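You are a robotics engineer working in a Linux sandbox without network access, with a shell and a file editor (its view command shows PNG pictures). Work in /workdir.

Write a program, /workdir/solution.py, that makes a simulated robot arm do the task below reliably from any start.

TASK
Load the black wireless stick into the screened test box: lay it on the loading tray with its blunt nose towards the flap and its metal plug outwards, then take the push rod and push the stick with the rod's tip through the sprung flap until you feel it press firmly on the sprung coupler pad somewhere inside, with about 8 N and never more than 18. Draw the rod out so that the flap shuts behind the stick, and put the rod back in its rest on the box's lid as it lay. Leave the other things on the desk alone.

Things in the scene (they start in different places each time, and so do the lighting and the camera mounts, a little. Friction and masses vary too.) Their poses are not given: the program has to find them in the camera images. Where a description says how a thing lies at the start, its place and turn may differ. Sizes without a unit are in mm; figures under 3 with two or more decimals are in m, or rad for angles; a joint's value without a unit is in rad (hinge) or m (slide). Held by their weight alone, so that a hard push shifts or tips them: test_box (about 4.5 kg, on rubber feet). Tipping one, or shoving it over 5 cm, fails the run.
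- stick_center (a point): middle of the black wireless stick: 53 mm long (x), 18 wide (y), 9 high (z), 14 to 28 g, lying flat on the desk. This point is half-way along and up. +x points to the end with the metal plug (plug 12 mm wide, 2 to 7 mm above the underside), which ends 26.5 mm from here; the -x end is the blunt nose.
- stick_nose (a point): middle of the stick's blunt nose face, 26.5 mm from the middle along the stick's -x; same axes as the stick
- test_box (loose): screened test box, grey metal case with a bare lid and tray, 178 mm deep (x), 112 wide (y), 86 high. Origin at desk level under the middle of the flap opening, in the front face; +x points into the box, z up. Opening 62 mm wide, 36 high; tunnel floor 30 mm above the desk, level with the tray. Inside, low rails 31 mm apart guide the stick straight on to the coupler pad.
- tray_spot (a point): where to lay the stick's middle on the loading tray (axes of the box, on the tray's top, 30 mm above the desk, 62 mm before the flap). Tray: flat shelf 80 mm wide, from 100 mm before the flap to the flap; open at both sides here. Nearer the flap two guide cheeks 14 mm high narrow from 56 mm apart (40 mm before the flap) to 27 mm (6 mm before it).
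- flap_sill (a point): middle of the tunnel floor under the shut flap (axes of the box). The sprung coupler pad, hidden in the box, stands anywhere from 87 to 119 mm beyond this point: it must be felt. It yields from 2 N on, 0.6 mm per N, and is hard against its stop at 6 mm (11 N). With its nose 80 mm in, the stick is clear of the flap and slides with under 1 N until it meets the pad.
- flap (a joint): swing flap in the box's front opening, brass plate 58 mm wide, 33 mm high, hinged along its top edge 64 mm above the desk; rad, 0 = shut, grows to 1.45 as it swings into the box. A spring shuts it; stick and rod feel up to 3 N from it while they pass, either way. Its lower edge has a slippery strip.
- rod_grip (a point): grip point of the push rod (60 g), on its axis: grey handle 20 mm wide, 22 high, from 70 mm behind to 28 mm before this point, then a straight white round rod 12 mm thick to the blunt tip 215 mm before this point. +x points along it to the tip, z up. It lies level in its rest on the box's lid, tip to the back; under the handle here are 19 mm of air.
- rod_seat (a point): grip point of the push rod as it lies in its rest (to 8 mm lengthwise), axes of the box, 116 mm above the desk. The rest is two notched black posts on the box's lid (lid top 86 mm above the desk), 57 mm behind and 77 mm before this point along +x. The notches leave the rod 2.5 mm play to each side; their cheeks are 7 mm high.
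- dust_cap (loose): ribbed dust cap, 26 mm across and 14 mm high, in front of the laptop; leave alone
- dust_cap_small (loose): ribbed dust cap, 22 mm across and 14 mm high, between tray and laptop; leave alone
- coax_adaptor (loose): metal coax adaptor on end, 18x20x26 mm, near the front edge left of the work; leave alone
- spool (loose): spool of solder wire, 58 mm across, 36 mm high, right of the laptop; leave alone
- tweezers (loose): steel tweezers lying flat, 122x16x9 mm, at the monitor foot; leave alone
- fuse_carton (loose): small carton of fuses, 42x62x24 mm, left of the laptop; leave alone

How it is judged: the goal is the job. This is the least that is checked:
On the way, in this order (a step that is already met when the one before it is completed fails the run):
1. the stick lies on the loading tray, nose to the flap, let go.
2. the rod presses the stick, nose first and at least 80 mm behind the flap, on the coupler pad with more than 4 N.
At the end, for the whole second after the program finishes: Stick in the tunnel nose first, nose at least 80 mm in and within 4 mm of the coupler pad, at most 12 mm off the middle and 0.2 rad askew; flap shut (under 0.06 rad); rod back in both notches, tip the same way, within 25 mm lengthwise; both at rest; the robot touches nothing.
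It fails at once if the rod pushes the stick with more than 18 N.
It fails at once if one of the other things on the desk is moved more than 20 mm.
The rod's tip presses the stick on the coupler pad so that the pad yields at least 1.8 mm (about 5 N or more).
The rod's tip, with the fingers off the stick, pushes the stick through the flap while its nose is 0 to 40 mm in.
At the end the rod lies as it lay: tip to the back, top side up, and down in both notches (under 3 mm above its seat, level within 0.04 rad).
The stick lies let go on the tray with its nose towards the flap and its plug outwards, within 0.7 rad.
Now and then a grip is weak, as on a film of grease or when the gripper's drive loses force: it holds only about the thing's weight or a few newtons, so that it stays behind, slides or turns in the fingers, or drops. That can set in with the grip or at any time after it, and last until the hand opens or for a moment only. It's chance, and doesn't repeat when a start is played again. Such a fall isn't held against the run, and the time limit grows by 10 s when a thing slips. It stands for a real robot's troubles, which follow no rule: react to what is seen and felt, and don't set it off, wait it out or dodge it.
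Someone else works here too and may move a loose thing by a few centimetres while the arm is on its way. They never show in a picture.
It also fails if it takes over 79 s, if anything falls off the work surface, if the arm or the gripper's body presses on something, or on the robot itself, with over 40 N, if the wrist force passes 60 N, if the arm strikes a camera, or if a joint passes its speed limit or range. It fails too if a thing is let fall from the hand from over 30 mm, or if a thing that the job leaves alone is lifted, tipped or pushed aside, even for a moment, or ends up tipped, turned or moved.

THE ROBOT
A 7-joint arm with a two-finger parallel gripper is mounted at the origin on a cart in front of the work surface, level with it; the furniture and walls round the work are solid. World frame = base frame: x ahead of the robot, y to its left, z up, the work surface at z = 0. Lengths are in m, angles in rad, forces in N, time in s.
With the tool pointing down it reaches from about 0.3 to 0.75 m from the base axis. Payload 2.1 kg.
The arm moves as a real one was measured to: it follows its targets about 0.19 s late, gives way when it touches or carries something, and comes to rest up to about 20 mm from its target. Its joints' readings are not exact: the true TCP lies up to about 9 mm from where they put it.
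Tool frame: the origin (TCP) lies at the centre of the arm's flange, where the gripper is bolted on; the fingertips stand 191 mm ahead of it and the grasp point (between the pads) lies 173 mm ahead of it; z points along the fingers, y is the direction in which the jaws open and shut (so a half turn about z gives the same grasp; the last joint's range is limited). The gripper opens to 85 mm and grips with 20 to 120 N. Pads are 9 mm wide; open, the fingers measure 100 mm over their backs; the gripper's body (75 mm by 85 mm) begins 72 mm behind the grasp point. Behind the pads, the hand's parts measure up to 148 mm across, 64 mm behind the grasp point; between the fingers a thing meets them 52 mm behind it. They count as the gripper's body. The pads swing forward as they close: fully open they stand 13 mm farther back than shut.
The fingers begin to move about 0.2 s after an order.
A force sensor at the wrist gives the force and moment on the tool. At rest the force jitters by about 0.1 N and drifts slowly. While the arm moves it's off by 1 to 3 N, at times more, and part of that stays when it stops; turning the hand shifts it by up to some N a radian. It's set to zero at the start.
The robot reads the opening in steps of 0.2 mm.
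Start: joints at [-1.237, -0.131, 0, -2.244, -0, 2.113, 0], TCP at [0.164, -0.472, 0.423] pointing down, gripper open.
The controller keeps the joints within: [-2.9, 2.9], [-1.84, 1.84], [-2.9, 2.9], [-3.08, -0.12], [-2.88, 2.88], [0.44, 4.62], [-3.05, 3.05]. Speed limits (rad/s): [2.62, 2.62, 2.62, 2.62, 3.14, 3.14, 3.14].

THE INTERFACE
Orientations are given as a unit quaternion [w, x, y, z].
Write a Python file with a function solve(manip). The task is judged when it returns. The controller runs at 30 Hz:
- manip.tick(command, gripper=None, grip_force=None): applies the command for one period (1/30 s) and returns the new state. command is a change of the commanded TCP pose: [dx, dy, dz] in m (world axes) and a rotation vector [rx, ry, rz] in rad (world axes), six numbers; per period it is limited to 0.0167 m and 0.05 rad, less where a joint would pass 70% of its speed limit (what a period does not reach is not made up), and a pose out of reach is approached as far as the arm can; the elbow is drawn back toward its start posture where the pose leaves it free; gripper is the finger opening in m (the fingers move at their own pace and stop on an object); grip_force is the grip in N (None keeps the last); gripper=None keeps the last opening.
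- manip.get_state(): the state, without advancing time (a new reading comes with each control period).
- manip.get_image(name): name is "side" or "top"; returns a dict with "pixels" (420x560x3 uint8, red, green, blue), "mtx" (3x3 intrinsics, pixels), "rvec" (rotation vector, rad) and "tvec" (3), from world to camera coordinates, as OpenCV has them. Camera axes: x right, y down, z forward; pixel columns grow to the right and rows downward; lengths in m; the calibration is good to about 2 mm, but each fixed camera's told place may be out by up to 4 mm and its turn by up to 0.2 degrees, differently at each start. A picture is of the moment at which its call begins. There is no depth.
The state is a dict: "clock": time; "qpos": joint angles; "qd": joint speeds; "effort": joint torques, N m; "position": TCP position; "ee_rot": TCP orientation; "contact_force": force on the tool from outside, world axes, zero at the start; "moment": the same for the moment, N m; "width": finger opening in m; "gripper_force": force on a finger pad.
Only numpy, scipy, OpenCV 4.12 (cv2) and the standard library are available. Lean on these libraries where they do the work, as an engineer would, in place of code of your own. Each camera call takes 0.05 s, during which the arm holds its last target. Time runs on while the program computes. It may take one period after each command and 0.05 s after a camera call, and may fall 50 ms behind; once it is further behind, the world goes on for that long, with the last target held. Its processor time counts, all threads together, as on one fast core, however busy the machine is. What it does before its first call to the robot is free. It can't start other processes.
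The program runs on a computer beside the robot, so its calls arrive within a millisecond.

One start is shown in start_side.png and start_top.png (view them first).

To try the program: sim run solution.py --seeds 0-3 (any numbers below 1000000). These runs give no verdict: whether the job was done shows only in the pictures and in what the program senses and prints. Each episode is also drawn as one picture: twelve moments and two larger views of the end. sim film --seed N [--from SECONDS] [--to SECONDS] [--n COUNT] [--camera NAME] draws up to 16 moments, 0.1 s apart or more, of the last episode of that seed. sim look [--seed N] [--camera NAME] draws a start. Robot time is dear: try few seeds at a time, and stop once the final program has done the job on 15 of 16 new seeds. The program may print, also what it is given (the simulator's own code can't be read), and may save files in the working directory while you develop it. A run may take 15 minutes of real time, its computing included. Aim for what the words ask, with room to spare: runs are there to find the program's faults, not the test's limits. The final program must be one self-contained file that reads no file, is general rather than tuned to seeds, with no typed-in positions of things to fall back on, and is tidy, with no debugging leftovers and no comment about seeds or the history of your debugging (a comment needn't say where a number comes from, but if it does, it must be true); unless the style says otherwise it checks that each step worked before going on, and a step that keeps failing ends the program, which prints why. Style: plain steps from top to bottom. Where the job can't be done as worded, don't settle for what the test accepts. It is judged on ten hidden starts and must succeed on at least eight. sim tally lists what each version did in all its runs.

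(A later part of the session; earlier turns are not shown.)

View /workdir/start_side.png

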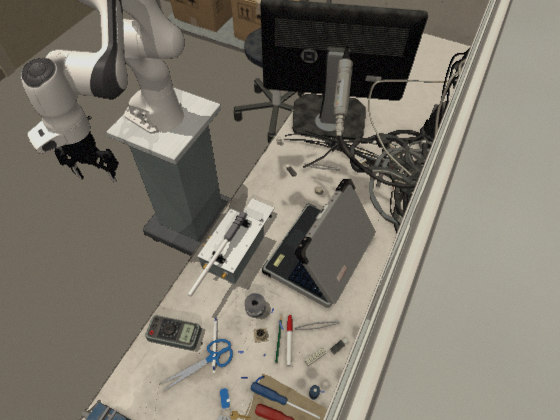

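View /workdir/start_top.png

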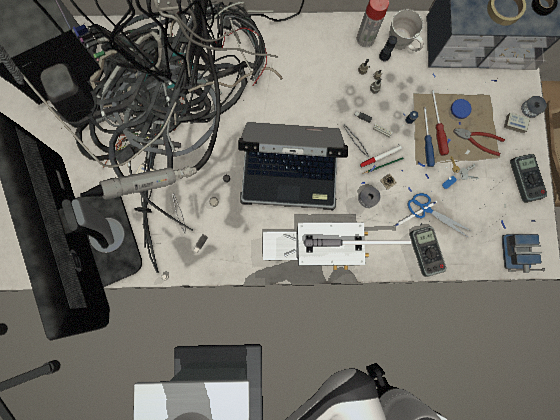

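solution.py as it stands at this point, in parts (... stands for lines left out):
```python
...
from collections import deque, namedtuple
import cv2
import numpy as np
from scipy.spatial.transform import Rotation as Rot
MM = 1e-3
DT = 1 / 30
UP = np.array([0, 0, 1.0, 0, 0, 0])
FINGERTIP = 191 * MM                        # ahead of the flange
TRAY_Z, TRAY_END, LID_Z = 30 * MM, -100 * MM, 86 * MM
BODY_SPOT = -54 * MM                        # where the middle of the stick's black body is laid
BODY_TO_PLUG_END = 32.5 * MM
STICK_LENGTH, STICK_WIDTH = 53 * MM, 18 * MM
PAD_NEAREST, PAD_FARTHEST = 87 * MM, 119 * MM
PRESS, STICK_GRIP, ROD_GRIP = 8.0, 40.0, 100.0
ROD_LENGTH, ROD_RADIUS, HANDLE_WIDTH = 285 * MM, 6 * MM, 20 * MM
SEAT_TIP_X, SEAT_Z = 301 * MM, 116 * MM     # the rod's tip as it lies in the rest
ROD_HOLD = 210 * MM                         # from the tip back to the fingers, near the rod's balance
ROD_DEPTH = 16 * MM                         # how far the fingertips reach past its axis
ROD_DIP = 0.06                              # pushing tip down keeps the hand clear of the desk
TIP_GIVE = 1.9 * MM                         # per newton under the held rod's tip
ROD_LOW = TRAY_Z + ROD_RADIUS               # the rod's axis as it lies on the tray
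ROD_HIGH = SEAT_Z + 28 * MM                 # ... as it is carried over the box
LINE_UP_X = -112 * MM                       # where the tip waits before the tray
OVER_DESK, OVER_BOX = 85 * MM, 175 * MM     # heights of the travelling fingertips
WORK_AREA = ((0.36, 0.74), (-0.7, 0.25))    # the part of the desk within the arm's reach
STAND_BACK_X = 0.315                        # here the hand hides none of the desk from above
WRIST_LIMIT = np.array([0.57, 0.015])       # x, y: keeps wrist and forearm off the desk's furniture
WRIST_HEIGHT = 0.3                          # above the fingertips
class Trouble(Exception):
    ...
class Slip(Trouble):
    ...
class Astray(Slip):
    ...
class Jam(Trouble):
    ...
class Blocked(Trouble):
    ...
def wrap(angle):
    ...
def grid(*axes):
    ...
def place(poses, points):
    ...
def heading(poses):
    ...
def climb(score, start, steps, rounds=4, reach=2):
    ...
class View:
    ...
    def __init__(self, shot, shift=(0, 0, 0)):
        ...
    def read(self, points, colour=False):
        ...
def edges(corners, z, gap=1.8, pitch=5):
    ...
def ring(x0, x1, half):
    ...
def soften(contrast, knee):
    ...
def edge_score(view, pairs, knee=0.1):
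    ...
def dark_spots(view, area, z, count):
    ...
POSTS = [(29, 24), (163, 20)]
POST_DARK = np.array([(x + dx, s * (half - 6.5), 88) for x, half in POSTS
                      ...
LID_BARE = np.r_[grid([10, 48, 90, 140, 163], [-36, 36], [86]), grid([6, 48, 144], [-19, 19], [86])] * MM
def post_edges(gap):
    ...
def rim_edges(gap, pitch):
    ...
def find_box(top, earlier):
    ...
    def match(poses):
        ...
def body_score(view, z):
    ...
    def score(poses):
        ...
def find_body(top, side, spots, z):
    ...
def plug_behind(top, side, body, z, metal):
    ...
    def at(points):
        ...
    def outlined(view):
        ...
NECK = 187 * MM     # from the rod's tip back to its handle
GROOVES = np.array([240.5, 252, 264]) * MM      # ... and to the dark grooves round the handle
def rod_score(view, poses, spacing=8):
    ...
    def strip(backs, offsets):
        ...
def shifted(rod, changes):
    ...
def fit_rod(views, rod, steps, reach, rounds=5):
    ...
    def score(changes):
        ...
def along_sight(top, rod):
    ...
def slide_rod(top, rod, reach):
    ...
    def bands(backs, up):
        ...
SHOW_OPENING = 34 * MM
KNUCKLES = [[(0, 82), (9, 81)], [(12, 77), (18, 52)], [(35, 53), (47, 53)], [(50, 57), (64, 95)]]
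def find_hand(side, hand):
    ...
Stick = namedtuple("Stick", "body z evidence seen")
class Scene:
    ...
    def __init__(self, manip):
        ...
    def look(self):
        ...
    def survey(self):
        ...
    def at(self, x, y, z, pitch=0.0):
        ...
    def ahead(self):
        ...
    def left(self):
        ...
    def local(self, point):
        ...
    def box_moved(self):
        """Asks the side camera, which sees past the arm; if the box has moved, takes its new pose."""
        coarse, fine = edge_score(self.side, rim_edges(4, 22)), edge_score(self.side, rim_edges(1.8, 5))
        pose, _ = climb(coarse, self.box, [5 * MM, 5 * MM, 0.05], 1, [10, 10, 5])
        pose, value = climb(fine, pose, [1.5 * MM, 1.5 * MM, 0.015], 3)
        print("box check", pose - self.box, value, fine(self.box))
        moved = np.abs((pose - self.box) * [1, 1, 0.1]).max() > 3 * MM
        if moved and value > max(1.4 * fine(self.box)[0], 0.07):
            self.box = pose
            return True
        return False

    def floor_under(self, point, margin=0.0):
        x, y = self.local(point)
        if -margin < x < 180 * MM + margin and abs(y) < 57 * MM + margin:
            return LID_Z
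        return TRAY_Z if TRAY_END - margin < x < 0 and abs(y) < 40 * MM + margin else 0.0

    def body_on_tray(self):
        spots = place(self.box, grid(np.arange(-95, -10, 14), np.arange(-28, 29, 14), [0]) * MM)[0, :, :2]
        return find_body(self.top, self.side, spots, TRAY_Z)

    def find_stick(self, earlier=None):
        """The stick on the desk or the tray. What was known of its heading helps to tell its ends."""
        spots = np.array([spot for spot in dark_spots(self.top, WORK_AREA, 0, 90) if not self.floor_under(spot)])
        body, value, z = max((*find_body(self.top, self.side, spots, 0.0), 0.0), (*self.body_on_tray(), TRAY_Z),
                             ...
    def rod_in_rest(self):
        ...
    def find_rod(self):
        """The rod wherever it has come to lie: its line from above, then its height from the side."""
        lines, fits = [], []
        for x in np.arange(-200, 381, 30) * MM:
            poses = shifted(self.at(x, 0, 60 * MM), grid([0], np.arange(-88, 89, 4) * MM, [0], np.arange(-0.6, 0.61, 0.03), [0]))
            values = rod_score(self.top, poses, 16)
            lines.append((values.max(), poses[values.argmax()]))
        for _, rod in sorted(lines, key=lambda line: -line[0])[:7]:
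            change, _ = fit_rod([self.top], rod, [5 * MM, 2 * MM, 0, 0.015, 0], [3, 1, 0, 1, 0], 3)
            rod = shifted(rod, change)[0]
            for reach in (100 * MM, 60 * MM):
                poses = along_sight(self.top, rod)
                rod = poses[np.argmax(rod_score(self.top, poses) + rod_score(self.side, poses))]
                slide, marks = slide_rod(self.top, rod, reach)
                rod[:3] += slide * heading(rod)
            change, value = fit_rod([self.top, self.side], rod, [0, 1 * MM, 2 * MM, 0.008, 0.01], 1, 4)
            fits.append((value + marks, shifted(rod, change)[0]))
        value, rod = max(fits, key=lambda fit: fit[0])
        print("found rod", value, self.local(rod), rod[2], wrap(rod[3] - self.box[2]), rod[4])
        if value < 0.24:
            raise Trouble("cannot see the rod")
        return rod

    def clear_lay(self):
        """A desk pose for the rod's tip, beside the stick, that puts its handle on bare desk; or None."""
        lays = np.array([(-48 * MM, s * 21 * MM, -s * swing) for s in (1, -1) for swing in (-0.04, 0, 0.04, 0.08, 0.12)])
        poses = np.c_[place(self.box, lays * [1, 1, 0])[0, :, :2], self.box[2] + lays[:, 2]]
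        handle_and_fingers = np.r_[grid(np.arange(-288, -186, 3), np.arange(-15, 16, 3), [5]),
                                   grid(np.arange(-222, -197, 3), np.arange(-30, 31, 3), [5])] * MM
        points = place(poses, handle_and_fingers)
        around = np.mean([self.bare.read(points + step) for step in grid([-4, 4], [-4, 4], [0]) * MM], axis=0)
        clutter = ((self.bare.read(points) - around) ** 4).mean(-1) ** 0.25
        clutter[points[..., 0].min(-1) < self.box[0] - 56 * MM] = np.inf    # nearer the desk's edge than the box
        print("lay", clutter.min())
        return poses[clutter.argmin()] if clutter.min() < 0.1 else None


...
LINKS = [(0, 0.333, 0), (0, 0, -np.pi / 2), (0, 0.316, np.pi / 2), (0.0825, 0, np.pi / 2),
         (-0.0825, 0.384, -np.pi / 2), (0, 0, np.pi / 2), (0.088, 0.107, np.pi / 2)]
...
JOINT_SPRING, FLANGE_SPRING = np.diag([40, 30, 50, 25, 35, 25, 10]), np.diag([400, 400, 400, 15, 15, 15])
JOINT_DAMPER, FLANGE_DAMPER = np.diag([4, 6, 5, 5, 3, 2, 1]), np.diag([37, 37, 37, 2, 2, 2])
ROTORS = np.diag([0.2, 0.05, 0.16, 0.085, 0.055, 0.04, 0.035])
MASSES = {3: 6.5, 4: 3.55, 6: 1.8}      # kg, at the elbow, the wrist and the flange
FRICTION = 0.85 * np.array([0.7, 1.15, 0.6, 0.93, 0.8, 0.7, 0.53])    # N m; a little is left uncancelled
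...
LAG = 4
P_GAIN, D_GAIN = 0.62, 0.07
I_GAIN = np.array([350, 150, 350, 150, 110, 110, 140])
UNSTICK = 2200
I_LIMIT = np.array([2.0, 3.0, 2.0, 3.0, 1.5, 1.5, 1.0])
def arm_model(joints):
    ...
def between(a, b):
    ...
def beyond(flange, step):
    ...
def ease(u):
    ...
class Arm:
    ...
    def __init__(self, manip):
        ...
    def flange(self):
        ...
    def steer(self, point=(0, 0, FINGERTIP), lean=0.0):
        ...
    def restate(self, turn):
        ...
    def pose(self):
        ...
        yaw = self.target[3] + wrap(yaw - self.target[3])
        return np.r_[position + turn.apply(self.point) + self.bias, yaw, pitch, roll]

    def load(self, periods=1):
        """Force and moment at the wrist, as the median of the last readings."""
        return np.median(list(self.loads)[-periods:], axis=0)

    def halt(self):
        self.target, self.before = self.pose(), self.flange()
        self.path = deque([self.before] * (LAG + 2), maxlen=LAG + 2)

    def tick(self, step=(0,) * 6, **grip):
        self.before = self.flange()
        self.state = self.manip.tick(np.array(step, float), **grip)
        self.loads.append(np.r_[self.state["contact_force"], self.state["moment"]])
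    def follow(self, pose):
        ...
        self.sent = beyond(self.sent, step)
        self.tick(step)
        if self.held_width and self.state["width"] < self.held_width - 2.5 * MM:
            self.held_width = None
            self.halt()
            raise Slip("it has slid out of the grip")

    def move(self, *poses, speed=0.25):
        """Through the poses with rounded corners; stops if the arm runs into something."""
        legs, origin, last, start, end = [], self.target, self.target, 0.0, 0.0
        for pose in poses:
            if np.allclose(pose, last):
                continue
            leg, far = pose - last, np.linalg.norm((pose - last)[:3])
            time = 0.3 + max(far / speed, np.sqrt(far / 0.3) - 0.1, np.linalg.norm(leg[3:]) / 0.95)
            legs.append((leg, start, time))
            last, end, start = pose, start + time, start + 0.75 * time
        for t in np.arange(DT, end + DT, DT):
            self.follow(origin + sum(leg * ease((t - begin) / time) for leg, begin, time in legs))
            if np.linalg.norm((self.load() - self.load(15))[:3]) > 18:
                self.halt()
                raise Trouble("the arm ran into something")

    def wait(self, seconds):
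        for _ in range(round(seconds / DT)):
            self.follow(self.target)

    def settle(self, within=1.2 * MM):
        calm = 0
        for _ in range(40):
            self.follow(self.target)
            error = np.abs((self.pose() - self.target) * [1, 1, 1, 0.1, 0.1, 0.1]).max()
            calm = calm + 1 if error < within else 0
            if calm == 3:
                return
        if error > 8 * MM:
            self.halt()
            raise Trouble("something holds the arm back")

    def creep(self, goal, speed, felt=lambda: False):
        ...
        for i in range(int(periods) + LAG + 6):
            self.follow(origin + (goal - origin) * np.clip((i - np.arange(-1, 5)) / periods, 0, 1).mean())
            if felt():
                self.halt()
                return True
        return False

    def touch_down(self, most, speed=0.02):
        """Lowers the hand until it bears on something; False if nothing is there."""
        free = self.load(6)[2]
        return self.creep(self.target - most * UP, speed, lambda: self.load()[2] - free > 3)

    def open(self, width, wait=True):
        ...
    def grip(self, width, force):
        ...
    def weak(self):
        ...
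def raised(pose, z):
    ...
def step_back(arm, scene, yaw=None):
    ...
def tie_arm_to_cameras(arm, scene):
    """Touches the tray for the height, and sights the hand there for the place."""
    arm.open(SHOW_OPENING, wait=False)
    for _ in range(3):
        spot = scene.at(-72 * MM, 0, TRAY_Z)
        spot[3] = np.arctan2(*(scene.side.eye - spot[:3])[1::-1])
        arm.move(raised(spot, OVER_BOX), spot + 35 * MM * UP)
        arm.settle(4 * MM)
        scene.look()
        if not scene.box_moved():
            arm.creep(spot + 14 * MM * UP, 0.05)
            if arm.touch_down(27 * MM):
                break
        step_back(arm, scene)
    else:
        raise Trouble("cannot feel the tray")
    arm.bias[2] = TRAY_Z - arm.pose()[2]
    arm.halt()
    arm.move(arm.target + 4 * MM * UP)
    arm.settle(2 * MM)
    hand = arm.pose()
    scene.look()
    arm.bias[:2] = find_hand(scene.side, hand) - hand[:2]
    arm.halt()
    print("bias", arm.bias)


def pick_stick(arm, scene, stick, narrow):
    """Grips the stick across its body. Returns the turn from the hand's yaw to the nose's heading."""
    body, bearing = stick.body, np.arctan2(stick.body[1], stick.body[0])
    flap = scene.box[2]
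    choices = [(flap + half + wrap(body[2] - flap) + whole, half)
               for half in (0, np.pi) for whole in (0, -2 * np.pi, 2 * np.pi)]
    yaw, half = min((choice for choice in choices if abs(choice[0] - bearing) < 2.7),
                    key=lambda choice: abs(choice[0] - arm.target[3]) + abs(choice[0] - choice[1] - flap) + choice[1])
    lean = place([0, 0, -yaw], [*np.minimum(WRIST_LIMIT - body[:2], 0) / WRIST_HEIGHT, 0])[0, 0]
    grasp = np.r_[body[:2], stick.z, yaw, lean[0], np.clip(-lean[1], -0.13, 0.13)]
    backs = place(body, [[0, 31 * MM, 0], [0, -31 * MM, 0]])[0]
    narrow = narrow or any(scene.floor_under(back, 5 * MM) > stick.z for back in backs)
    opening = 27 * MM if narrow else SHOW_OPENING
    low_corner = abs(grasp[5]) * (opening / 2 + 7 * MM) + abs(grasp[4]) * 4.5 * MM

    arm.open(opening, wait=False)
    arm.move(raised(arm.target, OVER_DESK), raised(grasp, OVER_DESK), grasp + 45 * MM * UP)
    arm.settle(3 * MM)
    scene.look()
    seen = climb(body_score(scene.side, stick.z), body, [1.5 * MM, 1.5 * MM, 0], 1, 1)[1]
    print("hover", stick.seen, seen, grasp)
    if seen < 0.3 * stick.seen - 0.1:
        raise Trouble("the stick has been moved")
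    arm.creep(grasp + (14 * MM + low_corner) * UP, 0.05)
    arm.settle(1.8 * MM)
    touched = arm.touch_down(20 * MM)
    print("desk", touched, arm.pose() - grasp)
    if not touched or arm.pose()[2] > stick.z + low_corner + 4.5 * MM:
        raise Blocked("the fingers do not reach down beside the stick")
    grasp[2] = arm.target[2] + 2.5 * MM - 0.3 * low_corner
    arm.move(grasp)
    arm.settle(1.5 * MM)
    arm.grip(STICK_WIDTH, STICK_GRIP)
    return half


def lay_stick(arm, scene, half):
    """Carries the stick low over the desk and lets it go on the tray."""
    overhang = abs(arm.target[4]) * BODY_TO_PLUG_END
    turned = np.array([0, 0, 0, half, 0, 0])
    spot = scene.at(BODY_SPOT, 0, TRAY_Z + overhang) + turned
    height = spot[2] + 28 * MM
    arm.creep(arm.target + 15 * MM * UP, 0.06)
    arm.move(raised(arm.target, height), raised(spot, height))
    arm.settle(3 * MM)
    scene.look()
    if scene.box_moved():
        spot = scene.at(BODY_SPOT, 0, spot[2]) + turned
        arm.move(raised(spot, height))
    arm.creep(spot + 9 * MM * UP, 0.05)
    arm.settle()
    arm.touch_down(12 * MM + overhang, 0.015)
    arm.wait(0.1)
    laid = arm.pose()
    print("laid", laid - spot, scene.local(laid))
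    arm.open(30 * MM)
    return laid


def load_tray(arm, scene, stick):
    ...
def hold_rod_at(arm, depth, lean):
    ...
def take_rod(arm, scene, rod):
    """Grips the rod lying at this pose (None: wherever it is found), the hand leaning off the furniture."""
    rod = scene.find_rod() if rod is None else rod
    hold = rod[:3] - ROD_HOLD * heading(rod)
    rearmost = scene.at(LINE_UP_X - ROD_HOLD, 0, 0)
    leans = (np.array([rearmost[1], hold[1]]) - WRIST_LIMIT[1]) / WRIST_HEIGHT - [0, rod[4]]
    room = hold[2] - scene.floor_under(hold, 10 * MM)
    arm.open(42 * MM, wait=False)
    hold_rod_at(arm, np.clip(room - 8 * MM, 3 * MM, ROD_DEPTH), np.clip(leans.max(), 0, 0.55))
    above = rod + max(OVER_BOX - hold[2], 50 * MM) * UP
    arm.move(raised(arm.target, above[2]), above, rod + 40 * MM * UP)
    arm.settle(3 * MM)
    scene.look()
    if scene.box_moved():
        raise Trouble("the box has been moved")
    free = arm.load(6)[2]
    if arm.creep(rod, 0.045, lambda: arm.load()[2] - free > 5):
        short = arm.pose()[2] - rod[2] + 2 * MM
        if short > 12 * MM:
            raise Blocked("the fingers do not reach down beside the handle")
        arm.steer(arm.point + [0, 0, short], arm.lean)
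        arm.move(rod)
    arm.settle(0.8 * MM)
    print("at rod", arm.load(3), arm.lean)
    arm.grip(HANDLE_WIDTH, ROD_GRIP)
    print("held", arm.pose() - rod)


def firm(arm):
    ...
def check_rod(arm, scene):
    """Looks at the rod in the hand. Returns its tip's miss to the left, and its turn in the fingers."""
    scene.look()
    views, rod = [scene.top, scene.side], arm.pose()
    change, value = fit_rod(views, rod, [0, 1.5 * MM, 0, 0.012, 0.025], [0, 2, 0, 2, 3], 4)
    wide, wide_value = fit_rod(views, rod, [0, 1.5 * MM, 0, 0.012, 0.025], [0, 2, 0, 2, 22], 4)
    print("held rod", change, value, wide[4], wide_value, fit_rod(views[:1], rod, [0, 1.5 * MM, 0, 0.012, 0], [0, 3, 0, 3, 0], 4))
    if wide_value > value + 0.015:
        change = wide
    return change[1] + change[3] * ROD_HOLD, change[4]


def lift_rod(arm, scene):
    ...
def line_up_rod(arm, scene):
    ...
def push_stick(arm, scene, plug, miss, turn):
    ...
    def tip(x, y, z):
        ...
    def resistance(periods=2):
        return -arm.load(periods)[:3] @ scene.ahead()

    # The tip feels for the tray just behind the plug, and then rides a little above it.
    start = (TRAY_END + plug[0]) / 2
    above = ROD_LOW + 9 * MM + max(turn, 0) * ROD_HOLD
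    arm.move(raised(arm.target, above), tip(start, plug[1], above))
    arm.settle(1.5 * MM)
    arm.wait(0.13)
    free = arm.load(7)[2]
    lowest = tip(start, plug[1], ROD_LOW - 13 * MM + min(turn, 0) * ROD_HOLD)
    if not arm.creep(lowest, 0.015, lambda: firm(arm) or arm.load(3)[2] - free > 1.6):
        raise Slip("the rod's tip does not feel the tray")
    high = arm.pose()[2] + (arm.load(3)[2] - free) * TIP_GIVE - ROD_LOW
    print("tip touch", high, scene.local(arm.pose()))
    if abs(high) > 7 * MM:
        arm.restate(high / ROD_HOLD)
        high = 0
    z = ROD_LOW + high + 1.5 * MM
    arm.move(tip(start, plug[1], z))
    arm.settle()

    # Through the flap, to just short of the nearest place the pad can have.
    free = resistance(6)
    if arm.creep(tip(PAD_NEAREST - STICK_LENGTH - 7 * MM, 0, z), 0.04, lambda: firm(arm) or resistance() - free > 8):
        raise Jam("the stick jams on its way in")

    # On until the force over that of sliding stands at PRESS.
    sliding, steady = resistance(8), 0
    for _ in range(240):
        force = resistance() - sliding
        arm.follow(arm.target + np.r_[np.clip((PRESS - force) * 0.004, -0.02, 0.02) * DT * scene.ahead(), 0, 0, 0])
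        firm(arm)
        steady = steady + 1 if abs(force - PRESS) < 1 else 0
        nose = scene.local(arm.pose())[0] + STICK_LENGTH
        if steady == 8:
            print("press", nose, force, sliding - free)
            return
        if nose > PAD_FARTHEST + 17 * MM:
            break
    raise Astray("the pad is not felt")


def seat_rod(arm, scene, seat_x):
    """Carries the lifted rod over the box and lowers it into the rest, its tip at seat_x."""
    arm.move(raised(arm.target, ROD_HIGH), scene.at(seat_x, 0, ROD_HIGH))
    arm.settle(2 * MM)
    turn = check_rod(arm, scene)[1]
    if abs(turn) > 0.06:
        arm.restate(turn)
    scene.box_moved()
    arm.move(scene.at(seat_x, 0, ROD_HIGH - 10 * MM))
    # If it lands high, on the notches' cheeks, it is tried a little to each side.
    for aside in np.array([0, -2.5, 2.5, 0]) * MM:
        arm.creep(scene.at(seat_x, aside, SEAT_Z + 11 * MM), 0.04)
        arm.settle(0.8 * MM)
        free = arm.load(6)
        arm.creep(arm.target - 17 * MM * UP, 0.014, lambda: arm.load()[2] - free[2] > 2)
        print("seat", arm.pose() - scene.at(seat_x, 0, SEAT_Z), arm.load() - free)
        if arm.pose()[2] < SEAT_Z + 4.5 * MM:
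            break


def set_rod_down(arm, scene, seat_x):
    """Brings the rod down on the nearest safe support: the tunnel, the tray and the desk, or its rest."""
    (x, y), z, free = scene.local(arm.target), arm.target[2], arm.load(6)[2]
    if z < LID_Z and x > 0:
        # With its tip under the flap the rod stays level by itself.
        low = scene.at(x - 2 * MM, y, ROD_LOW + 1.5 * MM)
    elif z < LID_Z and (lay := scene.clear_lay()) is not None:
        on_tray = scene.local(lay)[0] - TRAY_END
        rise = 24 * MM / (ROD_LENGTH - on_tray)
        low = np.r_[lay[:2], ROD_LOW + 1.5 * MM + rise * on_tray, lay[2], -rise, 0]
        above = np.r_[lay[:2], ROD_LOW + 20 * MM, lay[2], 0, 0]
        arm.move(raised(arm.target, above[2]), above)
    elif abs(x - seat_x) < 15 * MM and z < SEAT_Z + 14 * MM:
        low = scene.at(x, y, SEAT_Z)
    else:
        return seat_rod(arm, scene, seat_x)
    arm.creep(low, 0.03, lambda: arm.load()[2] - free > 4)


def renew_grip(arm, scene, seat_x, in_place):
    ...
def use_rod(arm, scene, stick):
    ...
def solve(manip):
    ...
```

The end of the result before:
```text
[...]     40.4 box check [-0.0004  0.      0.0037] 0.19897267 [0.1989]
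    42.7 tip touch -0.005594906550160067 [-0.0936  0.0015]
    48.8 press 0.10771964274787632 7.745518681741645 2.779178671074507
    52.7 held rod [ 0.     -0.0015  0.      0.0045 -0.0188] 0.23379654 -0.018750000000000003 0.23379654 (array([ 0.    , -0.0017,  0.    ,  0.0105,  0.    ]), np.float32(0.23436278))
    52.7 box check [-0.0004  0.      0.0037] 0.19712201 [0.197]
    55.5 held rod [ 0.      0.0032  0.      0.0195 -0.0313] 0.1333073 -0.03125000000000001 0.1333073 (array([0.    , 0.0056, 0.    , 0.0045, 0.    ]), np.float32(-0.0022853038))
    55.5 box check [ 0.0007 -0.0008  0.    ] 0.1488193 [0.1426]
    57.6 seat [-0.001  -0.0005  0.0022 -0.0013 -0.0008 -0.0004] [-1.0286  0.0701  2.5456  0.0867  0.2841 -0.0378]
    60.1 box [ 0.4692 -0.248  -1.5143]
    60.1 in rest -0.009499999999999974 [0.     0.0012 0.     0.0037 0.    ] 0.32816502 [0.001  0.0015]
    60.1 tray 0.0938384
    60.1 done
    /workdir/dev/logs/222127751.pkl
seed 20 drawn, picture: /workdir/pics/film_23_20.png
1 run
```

```bash
cd /workdir && cp solution.py dev/main3.py && python3 - <<'E'
import re
s=open('solution.py').read()
def rep(a,b):
    global s
    assert s.count(a)==1,(s.count(a),a)
    s=s.replace(a,b)
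rep('''            print("press", nose, force, sliding - free)
''','''            print("the stick presses on the pad with %.1f N, its nose %.0f mm in" % (force, nose / MM))
''')
s=re.sub(r'\n *print\("(hand|box|box check|stick|in rest|found rod|lay|grip|bias|hover|desk|laid|residual|at rod|held|held rod|tip touch|seat|tray)",.*','',s)
rep('''        free = arm.load(6)
        arm.creep(arm.target - 17 * MM * UP, 0.014, lambda: arm.load()[2] - free[2] > 2)
''','''        arm.touch_down(17 * MM, 0.014, 2)
''')
rep('''    def touch_down(self, most, speed=0.02):''','''    def touch_down(self, most, speed=0.02, force=3):''')
rep("self.load()[2] - free > 3)","self.load()[2] - free > force)")
rep("def move(self, *poses, speed=0.25):","def move(self, *poses):")
rep("far / speed, np.sqrt","far / 0.25, np.sqrt")
rep('''    touched = arm.touch_down(20 * MM)
    if not touched or''','''    if not arm.touch_down(20 * MM) or''')
rep('''            poses = shifted(self.at(x, 0, 60 * MM), grid([0], np.arange(-88, 89, 4) * MM, [0], np.arange(-0.6, 0.61, 0.03), [0]))
''','''            poses = shifted(self.at(x, 0, 60 * MM), changes)
''')
rep('''        lines, fits = [], []
''','''        changes = grid([0], np.arange(-88, 89, 4) * MM, [0], np.arange(-0.6, 0.61, 0.03), [0])
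        lines, fits = [], []
''')
rep('''        lays = np.array([(-48 * MM, s * 21 * MM, -s * swing) for s in (1, -1) for swing in (-0.04, 0, 0.04, 0.08, 0.12)])
''','''        lays = np.array([(-48 * MM, s * 21 * MM, s * swing)
                         for s in (1, -1) for swing in (0.04, 0, -0.04, -0.08, -0.12)])
''')
rep('''        return seat_rod(arm, scene, seat_x)
''','''        seat_rod(arm, scene, seat_x)
        return
''')
rep('''    def body_on_tray(self):
''','''    def body_on_tray(self):
        """The best fit of the stick's body on the tray, and its score."""
''')
rep('''    def floor_under(self, point, margin=0.0):
''','''    def floor_under(self, point, margin=0.0):
        """The height of the lid, the tray or the desk, whichever is under the point."""
''')
rep('''    def settle(self, within=1.2 * MM):
''','''    def settle(self, within=1.2 * MM):
        """Waits until the arm has come to its target."""
''')
rep('''    def halt(self):
''','''    def halt(self):
        """Ends the path where the arm is now."""
''')
rep('''    """Grips the stick across its body. Returns the turn from the hand's yaw to the nose's heading."""
''','''    """Grips the stick across its body. Returns the turn from the hand's yaw to the nose's heading."""
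    # Of the two ways round, take the one with the least turning that the last joint allows.
''')
rep('''    """Carries the stick low over the desk and lets it go on the tray."""''','''    """Carries the stick low over the desk and lets it go on the tray. Returns the hand's pose there."""''')
rep('''    """Looks at the rod in the hand. Returns its tip's miss to the left, and its turn in the fingers."""
''','''    """Looks at the rod in the hand. Returns its tip's miss to the left, and its turn in the fingers."""
''')
rep('''    if wide_value > value + 0.015:
''','''    if wide_value > value + 0.015:      # a large turn is believed only if it fits clearly better
''')
rep('''    scene.box_moved()
    if abs(turn) > 0.14''','''    scene.update_box()
    if abs(turn) > 0.14''')
s=s.replace('box_moved','update_box')
rep('''"""Asks the side camera, which sees past the arm; if the box has moved, takes its new pose."""''','''"""Takes the box's new pose from the side camera, which sees past the arm; True if it has moved."""''')
open('solution.py','w').write(s)
E
awk 'length>120{print FILENAME": "FNR": "length}' solution.py; python3 -m pyflakes solution.py; grep -n "print(" solution.py; sed -n '/the steps/,$p' solution.py
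```

```text
754:            print("stick: %s; looking again" % why)
892:            print("the stick presses on the pad with %.1f N, its nose %.0f mm in" % (force, nose / MM))
980:            print("rod: it does not lie in its rest; taking it again")
982:            print("rod: %s; trying again" % why)
997:        print("done")
999:        print("stopped:", why)
# ---------------------------------------------------------------- the steps

def raised(pose, z):
    return np.r_[pose[:2], max(pose[2], z), pose[3:]]


def step_back(arm, scene, yaw=None):
    """Takes the empty hand out of the top camera's way, and finds the box afresh."""
    arm.steer()
    arm.creep(arm.target + 15 * MM * UP, 0.06)
    here = arm.target
    above = raised(here, OVER_DESK if scene.local(here)[0] < -40 * MM else OVER_BOX)
    aside = np.r_[STAND_BACK_X, min(here[1], WRIST_LIMIT[1] - 0.1), OVER_BOX, here[3] if yaw is None else yaw, 0, 0]
    arm.move(above, aside)
    arm.settle(8 * MM)
    scene.survey()


def tie_arm_to_cameras(arm, scene):
    """Touches the tray for the height, and sights the hand there for the place."""
    arm.open(SHOW_OPENING, wait=False)
    for _ in range(3):
        spot = scene.at(-72 * MM, 0, TRAY_Z)
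        spot[3] = np.arctan2(*(scene.side.eye - spot[:3])[1::-1])
        arm.move(raised(spot, OVER_BOX), spot + 35 * MM * UP)
        arm.settle(4 * MM)
        scene.look()
        if not scene.update_box():
            arm.creep(spot + 14 * MM * UP, 0.05)
            if arm.touch_down(27 * MM):
                break
        step_back(arm, scene)
    else:
        raise Trouble("cannot feel the tray")
    arm.bias[2] = TRAY_Z - arm.pose()[2]
    arm.halt()
    arm.move(arm.target + 4 * MM * UP)
    arm.settle(2 * MM)
    hand = arm.pose()
    scene.look()
    arm.bias[:2] = find_hand(scene.side, hand) - hand[:2]
    arm.halt()


def pick_stick(arm, scene, stick, narrow):
    """Grips the stick across its body. Returns the turn from the hand's yaw to the nose's heading."""
    # Of the two ways round, take the one with the least turning that the last joint allows.
    body, bearing = stick.body, np.arctan2(stick.body[1], stick.body[0])
    flap = scene.box[2]
    choices = [(flap + half + wrap(body[2] - flap) + whole, half)
               for half in (0, np.pi) for whole in (0, -2 * np.pi, 2 * np.pi)]
    yaw, half = min((choice for choice in choices if abs(choice[0] - bearing) < 2.7),
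                    key=lambda choice: abs(choice[0] - arm.target[3]) + abs(choice[0] - choice[1] - flap) + choice[1])
    lean = place([0, 0, -yaw], [*np.minimum(WRIST_LIMIT - body[:2], 0) / WRIST_HEIGHT, 0])[0, 0]
    grasp = np.r_[body[:2], stick.z, yaw, lean[0], np.clip(-lean[1], -0.13, 0.13)]
    backs = place(body, [[0, 31 * MM, 0], [0, -31 * MM, 0]])[0]
    narrow = narrow or any(scene.floor_under(back, 5 * MM) > stick.z for back in backs)
    opening = 27 * MM if narrow else SHOW_OPENING
    low_corner = abs(grasp[5]) * (opening / 2 + 7 * MM) + abs(grasp[4]) * 4.5 * MM

    arm.open(opening, wait=False)
    arm.move(raised(arm.target, OVER_DESK), raised(grasp, OVER_DESK), grasp + 45 * MM * UP)
    arm.settle(3 * MM)
    scene.look()
    seen = climb(body_score(scene.side, stick.z), body, [1.5 * MM, 1.5 * MM, 0], 1, 1)[1]
    if seen < 0.3 * stick.seen - 0.1:
        raise Trouble("the stick has been moved")
    arm.creep(grasp + (14 * MM + low_corner) * UP, 0.05)
    arm.settle(1.8 * MM)
    if not arm.touch_down(20 * MM) or arm.pose()[2] > stick.z + low_corner + 4.5 * MM:
        raise Blocked("the fingers do not reach down beside the stick")
    grasp[2] = arm.target[2] + 2.5 * MM - 0.3 * low_corner
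    arm.move(grasp)
    arm.settle(1.5 * MM)
    arm.grip(STICK_WIDTH, STICK_GRIP)
    return half


def lay_stick(arm, scene, half):
    """Carries the stick low over the desk and lets it go on the tray. Returns the hand's pose there."""
    overhang = abs(arm.target[4]) * BODY_TO_PLUG_END
    turned = np.array([0, 0, 0, half, 0, 0])
    spot = scene.at(BODY_SPOT, 0, TRAY_Z + overhang) + turned
    height = spot[2] + 28 * MM
    arm.creep(arm.target + 15 * MM * UP, 0.06)
    arm.move(raised(arm.target, height), raised(spot, height))
    arm.settle(3 * MM)
    scene.look()
    if scene.update_box():
        spot = scene.at(BODY_SPOT, 0, spot[2]) + turned
        arm.move(raised(spot, height))
    arm.creep(spot + 9 * MM * UP, 0.05)
    arm.settle()
    arm.touch_down(12 * MM + overhang, 0.015)
    arm.wait(0.1)
    laid = arm.pose()
    arm.open(30 * MM)
    return laid


def load_tray(arm, scene, stick):
    """Lays the stick straight on the tray, nose to the flap, and returns it as seen there."""
    narrow = False
    for _ in range(5):
        half, laid = None, None
        try:
            half = pick_stick(arm, scene, stick, narrow)
            laid = lay_stick(arm, scene, half)
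        except Trouble as why:
            print("stick: %s; looking again" % why)
            narrow = isinstance(why, Blocked)
            if arm.held_width:
                arm.touch_down(0.08, 0.03)
            arm.open(30 * MM)
        if half is not None:
            stick.body[2] = arm.target[3] - half
        step_back(arm, scene, None if laid is None else scene.box[2])
        stick = scene.find_stick(stick)
        x, y = scene.local(stick.body)
        if (stick.z == TRAY_Z and -5 * MM < x - BODY_SPOT < 10 * MM and abs(y) < 4 * MM
                and abs(wrap(stick.body[2] - scene.box[2])) < 0.15):
            if laid is not None:
                # The fingers centred the stick, so it shows where the hand really was.
                miss = np.clip(y - scene.local(laid)[1], -3 * MM, 3 * MM)
                arm.bias += 0.7 * miss * scene.left()
            return stick
    raise Trouble("the stick does not come to lie on the tray")


def hold_rod_at(arm, depth, lean):
    """Steers the rod's tip, the fingers reaching by depth past the rod's axis."""
    arm.steer([ROD_HOLD * np.cos(lean), 0, FINGERTIP - depth - ROD_HOLD * np.sin(lean)], lean)


def take_rod(arm, scene, rod):
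    """Grips the rod lying at this pose (None: wherever it is found), the hand leaning off the furniture."""
    rod = scene.find_rod() if rod is None else rod
    hold = rod[:3] - ROD_HOLD * heading(rod)
    rearmost = scene.at(LINE_UP_X - ROD_HOLD, 0, 0)
    leans = (np.array([rearmost[1], hold[1]]) - WRIST_LIMIT[1]) / WRIST_HEIGHT - [0, rod[4]]
    room = hold[2] - scene.floor_under(hold, 10 * MM)
    arm.open(42 * MM, wait=False)
    hold_rod_at(arm, np.clip(room - 8 * MM, 3 * MM, ROD_DEPTH), np.clip(leans.max(), 0, 0.55))
    above = rod + max(OVER_BOX - hold[2], 50 * MM) * UP
    arm.move(raised(arm.target, above[2]), above, rod + 40 * MM * UP)
    arm.settle(3 * MM)
    scene.look()
    if scene.update_box():
        raise Trouble("the box has been moved")
    free = arm.load(6)[2]
    if arm.creep(rod, 0.045, lambda: arm.load()[2] - free > 5):
        short = arm.pose()[2] - rod[2] + 2 * MM
        if short > 12 * MM:
            raise Blocked("the fingers do not reach down beside the handle")
        arm.steer(arm.point + [0, 0, short], arm.lean)
        arm.move(rod)
    arm.settle(0.8 * MM)
    arm.grip(HANDLE_WIDTH, ROD_GRIP)


def firm(arm):
    """For the steps in which the rod is near a support: a failing grip ends them at once."""
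    if arm.weak():
        arm.halt()
        raise Slip("the grip has gone weak")
    return False


def check_rod(arm, scene):
    """Looks at the rod in the hand. Returns its tip's miss to the left, and its turn in the fingers."""
    scene.look()
    views, rod = [scene.top, scene.side], arm.pose()
    change, value = fit_rod(views, rod, [0, 1.5 * MM, 0, 0.012, 0.025], [0, 2, 0, 2, 3], 4)
    wide, wide_value = fit_rod(views, rod, [0, 1.5 * MM, 0, 0.012, 0.025], [0, 2, 0, 2, 22], 4)
    if wide_value > value + 0.015:      # a large turn is believed only if it fits clearly better
        change = wide
    return change[1] + change[3] * ROD_HOLD, change[4]


def lift_rod(arm, scene):
    """Frees the gripped rod: back out of the box if its tip is in there, otherwise up."""
    x, y = scene.local(arm.target)
    if -45 * MM < x < 0.1 and abs(y) < 30 * MM and arm.target[2] < LID_Z - 15 * MM:
        # Slowly at first, so that the pad does not flick the stick back.
        z = min(arm.target[2], ROD_LOW + 4 * MM)
        arm.creep(scene.at(x - 20 * MM, y, z + 2 * MM, ROD_DIP), 0.022, lambda: firm(arm))
        arm.creep(scene.at(min(x - 25 * MM, -30 * MM), y, z + 6 * MM, ROD_DIP), 0.06, lambda: firm(arm))
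    else:
        arm.creep(arm.target + 12 * MM * UP, 0.03, lambda: firm(arm))
        arm.move(raised(arm.target, ROD_HIGH if x > -45 * MM else ROD_LOW + 25 * MM))


def line_up_rod(arm, scene):
    """Brings the rod before the tray and looks at it there. Returns what check_rod sees."""
    lift_rod(arm, scene)
    z = arm.target[2]
    arm.move(scene.at(-85 * MM, 0, z, 0 if z > LID_Z else ROD_DIP), scene.at(LINE_UP_X, 0, ROD_LOW + 12 * MM, ROD_DIP))
    arm.settle(2 * MM)
    miss, turn = check_rod(arm, scene)
    scene.update_box()
    if abs(turn) > 0.14:
        arm.restate(turn)
        raise Astray("the rod has swung in the fingers")
    firm(arm)
    return miss, turn


def push_stick(arm, scene, plug, miss, turn):
    """Pushes the stick, whose plug was laid at (x, y) of the box, until it presses on the pad."""
    def tip(x, y, z):
        return scene.at(x, y - miss, z, ROD_DIP)

    def resistance(periods=2):
        return -arm.load(periods)[:3] @ scene.ahead()

    # The tip feels for the tray just behind the plug, and then rides a little above it.
    start = (TRAY_END + plug[0]) / 2
    above = ROD_LOW + 9 * MM + max(turn, 0) * ROD_HOLD
    arm.move(raised(arm.target, above), tip(start, plug[1], above))
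    arm.settle(1.5 * MM)
    arm.wait(0.13)
    free = arm.load(7)[2]
    lowest = tip(start, plug[1], ROD_LOW - 13 * MM + min(turn, 0) * ROD_HOLD)
    if not arm.creep(lowest, 0.015, lambda: firm(arm) or arm.load(3)[2] - free > 1.6):
        raise Slip("the rod's tip does not feel the tray")
    high = arm.pose()[2] + (arm.load(3)[2] - free) * TIP_GIVE - ROD_LOW
    if abs(high) > 7 * MM:
        arm.restate(high / ROD_HOLD)
        high = 0
    z = ROD_LOW + high + 1.5 * MM
    arm.move(tip(start, plug[1], z))
    arm.settle()

    # Through the flap, to just short of the nearest place the pad can have.
    free = resistance(6)
    if arm.creep(tip(PAD_NEAREST - STICK_LENGTH - 7 * MM, 0, z), 0.04, lambda: firm(arm) or resistance() - free > 8):
        raise Jam("the stick jams on its way in")

    # On until the force over that of sliding stands at PRESS.
    sliding, steady = resistance(8), 0
    for _ in range(240):
        force = resistance() - sliding
        arm.follow(arm.target + np.r_[np.clip((PRESS - force) * 0.004, -0.02, 0.02) * DT * scene.ahead(), 0, 0, 0])
        firm(arm)
        steady = steady + 1 if abs(force - PRESS) < 1 else 0
        nose = scene.local(arm.pose())[0] + STICK_LENGTH
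        if steady == 8:
            print("the stick presses on the pad with %.1f N, its nose %.0f mm in" % (force, nose / MM))
            return
        if nose > PAD_FARTHEST + 17 * MM:
            break
    raise Astray("the pad is not felt")


def seat_rod(arm, scene, seat_x):
    """Carries the lifted rod over the box and lowers it into the rest, its tip at seat_x."""
    arm.move(raised(arm.target, ROD_HIGH), scene.at(seat_x, 0, ROD_HIGH))
    arm.settle(2 * MM)
    turn = check_rod(arm, scene)[1]
    if abs(turn) > 0.06:
        arm.restate(turn)
    scene.update_box()
    arm.move(scene.at(seat_x, 0, ROD_HIGH - 10 * MM))
    # If it lands high, on the notches' cheeks, it is tried a little to each side.
    for aside in np.array([0, -2.5, 2.5, 0]) * MM:
        arm.creep(scene.at(seat_x, aside, SEAT_Z + 11 * MM), 0.04)
        arm.settle(0.8 * MM)
        arm.touch_down(17 * MM, 0.014, 2)
        if arm.pose()[2] < SEAT_Z + 4.5 * MM:
            break


def set_rod_down(arm, scene, seat_x):
    """Brings the rod down on the nearest safe support: the tunnel, the tray and the desk, or its rest."""
    (x, y), z, free = scene.local(arm.target), arm.target[2], arm.load(6)[2]
    if z < LID_Z and x > 0:
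        # With its tip under the flap the rod stays level by itself.
        low = scene.at(x - 2 * MM, y, ROD_LOW + 1.5 * MM)
    elif z < LID_Z and (lay := scene.clear_lay()) is not None:
        on_tray = scene.local(lay)[0] - TRAY_END
        rise = 24 * MM / (ROD_LENGTH - on_tray)
        low = np.r_[lay[:2], ROD_LOW + 1.5 * MM + rise * on_tray, lay[2], -rise, 0]
        above = np.r_[lay[:2], ROD_LOW + 20 * MM, lay[2], 0, 0]
        arm.move(raised(arm.target, above[2]), above)
    elif abs(x - seat_x) < 15 * MM and z < SEAT_Z + 14 * MM:
        low = scene.at(x, y, SEAT_Z)
    else:
        seat_rod(arm, scene, seat_x)
        return
    arm.creep(low, 0.03, lambda: arm.load()[2] - free > 4)


def renew_grip(arm, scene, seat_x, in_place):
    """Sets the rod down and grips it again, in place or else wherever it is seen to lie."""
    arm.wait(0.3)
    if ROD_RADIUS < arm.state["width"] < HANDLE_WIDTH + 3 * MM:
        set_rod_down(arm, scene, seat_x)
    in_place = in_place and abs(arm.state["width"] - HANDLE_WIDTH) < 5 * MM
    arm.open(32 * MM if in_place else 42 * MM)
    if in_place:
        rod = arm.target
        hold_rod_at(arm, ROD_DEPTH, arm.lean)
        arm.move(rod)
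        arm.settle()
        arm.grip(HANDLE_WIDTH, ROD_GRIP)
    else:
        step_back(arm, scene)
        take_rod(arm, scene, scene.rod_in_rest())


def use_rod(arm, scene, stick):
    """Takes the rod, pushes the stick home and puts the rod back, recovering from slips on the way."""
    rod = scene.rod_in_rest()
    seat_x = SEAT_TIP_X if rod is None else min(scene.local(rod)[0], SEAT_TIP_X + 4 * MM)
    plug = scene.local(stick.body) - [BODY_TO_PLUG_END, 0]
    pressed, trouble = False, None
    for _ in range(6):
        try:
            if trouble is None:
                take_rod(arm, scene, rod)
            elif not isinstance(trouble, Jam):
                renew_grip(arm, scene, seat_x, in_place=type(trouble) is Slip)
            if not pressed:
                push_stick(arm, scene, plug, *line_up_rod(arm, scene))
                pressed = True
            if arm.target[2] < LID_Z:
                line_up_rod(arm, scene)
            else:
                lift_rod(arm, scene)
            seat_rod(arm, scene, seat_x)
            arm.open(42 * MM)
            step_back(arm, scene)
            rod, trouble = scene.rod_in_rest(), None
            if rod is not None:
                return
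            print("rod: it does not lie in its rest; taking it again")
        except Trouble as why:
            print("rod: %s; trying again" % why)
            trouble = why
    raise Trouble("the work with the rod keeps failing")


def solve(manip):
    cv2.setNumThreads(1)
    try:
        arm, scene = Arm(manip), Scene(manip)
        stick = scene.find_stick()
        tie_arm_to_cameras(arm, scene)
        stick = load_tray(arm, scene, stick)
        use_rod(arm, scene, stick)
        if scene.body_on_tray()[1] > 0.3:
            raise Trouble("the stick is back on the tray")
        print("done")
    except Trouble as why:
        print("stopped:", why)
```

```bash
cd /workdir && sim run solution.py --seeds 100-103 2>&1 | tee -a dev/final.txt; cat dev/fx.py
```

```text
seed 100: ran (60.63 s, 0.46 s of it while the program computed)
  peaks (forces smoothed over 0.04 s; joint_speed as a share of its limit): {'wrist_N': 10.57, 'joint_speed': 0.46}
  printed:
    rod: the rod has swung in the fingers; trying again
    the stick presses on the pad with 7.8 N, its nose 124 mm in
    done
seed 101: ran (1.4 s)
  peaks (forces smoothed over 0.04 s; joint_speed as a share of its limit): {'wrist_N': 0.05, 'joint_speed': 0.0}
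  printed:
    stopped: cannot see the stick
seed 102: ran (55.46 s, 0.06 s of it while the program computed)
  peaks (forces smoothed over 0.04 s; joint_speed as a share of its limit): {'wrist_N': 10.67, 'joint_speed': 0.55}; upsets: ['stick was moved 26 mm at 2.2 s']
  printed:
    stick: the stick has been moved; looking again
    the stick presses on the pad with 7.9 N, its nose 113 mm in
    done
seed 103: ran (51.23 s, 0.1 s of it while the program computed)
  peaks (forces smoothed over 0.04 s; joint_speed as a share of its limit): {'wrist_N': 10.98, 'joint_speed': 0.49}; upsets: ['stick was moved 18 mm at 1.6 s']
  printed:
    stick: the stick has been moved; looking again
    the stick presses on the pad with 7.8 N, its nose 119 mm in
    done
seed 100 drawn, picture: /workdir/pics/film_27_100.png
seed 102 drawn, picture: /workdir/pics/film_27_102.png
seed 103 drawn, picture: /workdir/pics/film_27_103.png
4 run
import sys;sys.path.insert(0,'dev')
from held import *
from v import plot
P=[];X=np.arange(-95,80,.5)
for f in sys.argv[1:]:
    L,I=pickle.load(open(f'dev/logs/{f}.pkl','rb'));sc=Scene(M(I));L=[l for l in L if l['point'][0]>.1]
    p=np.array([pose_of(l) for l in L]);x=np.array([sc.local(q) for q in p])*1e3;F=np.array([l['contact_force'] for l in L]);ok=(p[:,2]<.047)&(x[:,0]>-96)
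    i0=np.argmax(ok);i1=i0
    while i1<len(L)-1 and not(x[i1,0]>0 and x[i1:i1+8,0].min()<x[i0:i1+1,0].max()-2):i1+=1
    i2=i1+np.argmax(x[i1:,0]<-50)
    f0=np.median(F[i0:i0+5],0);xs=np.maximum.accumulate(x[i0:i1,0])+np.arange(i1-i0)*1e-6;xb=np.minimum.accumulate(x[i1:i2,0])[::-1]
    P.append((f,np.c_[np.interp(X,xs,-(F[i0:i1]-f0)@sc.ahead()),np.interp(X,xs,(F[i0:i1]-f0)[:,2]),np.interp(X,xs,(F[i0:i1]-f0)@sc.left()),np.interp(X,xb,(-(F[i1:i2]-f0)@sc.ahead())[::-1])]))
plot(X/10,P,'dev/m.png',H=280)
```

```bash
cd /workdir && cat dev/grab.py; sim look --seed 101 --camera top; sim look --seed 101 --camera side; ls -t pics | head -3
```

View /workdir/pics/film_27_100.png

```text
import numpy as np, pickle, os, time
def solve(manip):
    s=manip.get_state()
    d={'state':s}
    for n in ('top','side'):
        d[n]=[manip.get_image(n) for _ in range(3)]
    k=len([f for f in os.listdir('/workdir/dev') if f.startswith('g_')])
    pickle.dump(d,open('/workdir/dev/g_%d_%d.pkl'%(k,os.getpid()),'wb'))
    print(s)
    for n in ('top','side'):
        print({k:v for k,v in d[n][0].items() if k!='pixels'})
picture: /workdir/pics/look_145.png
picture: /workdir/pics/look_146.png
look_146.png
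look_145.png
film_27_103.png
```

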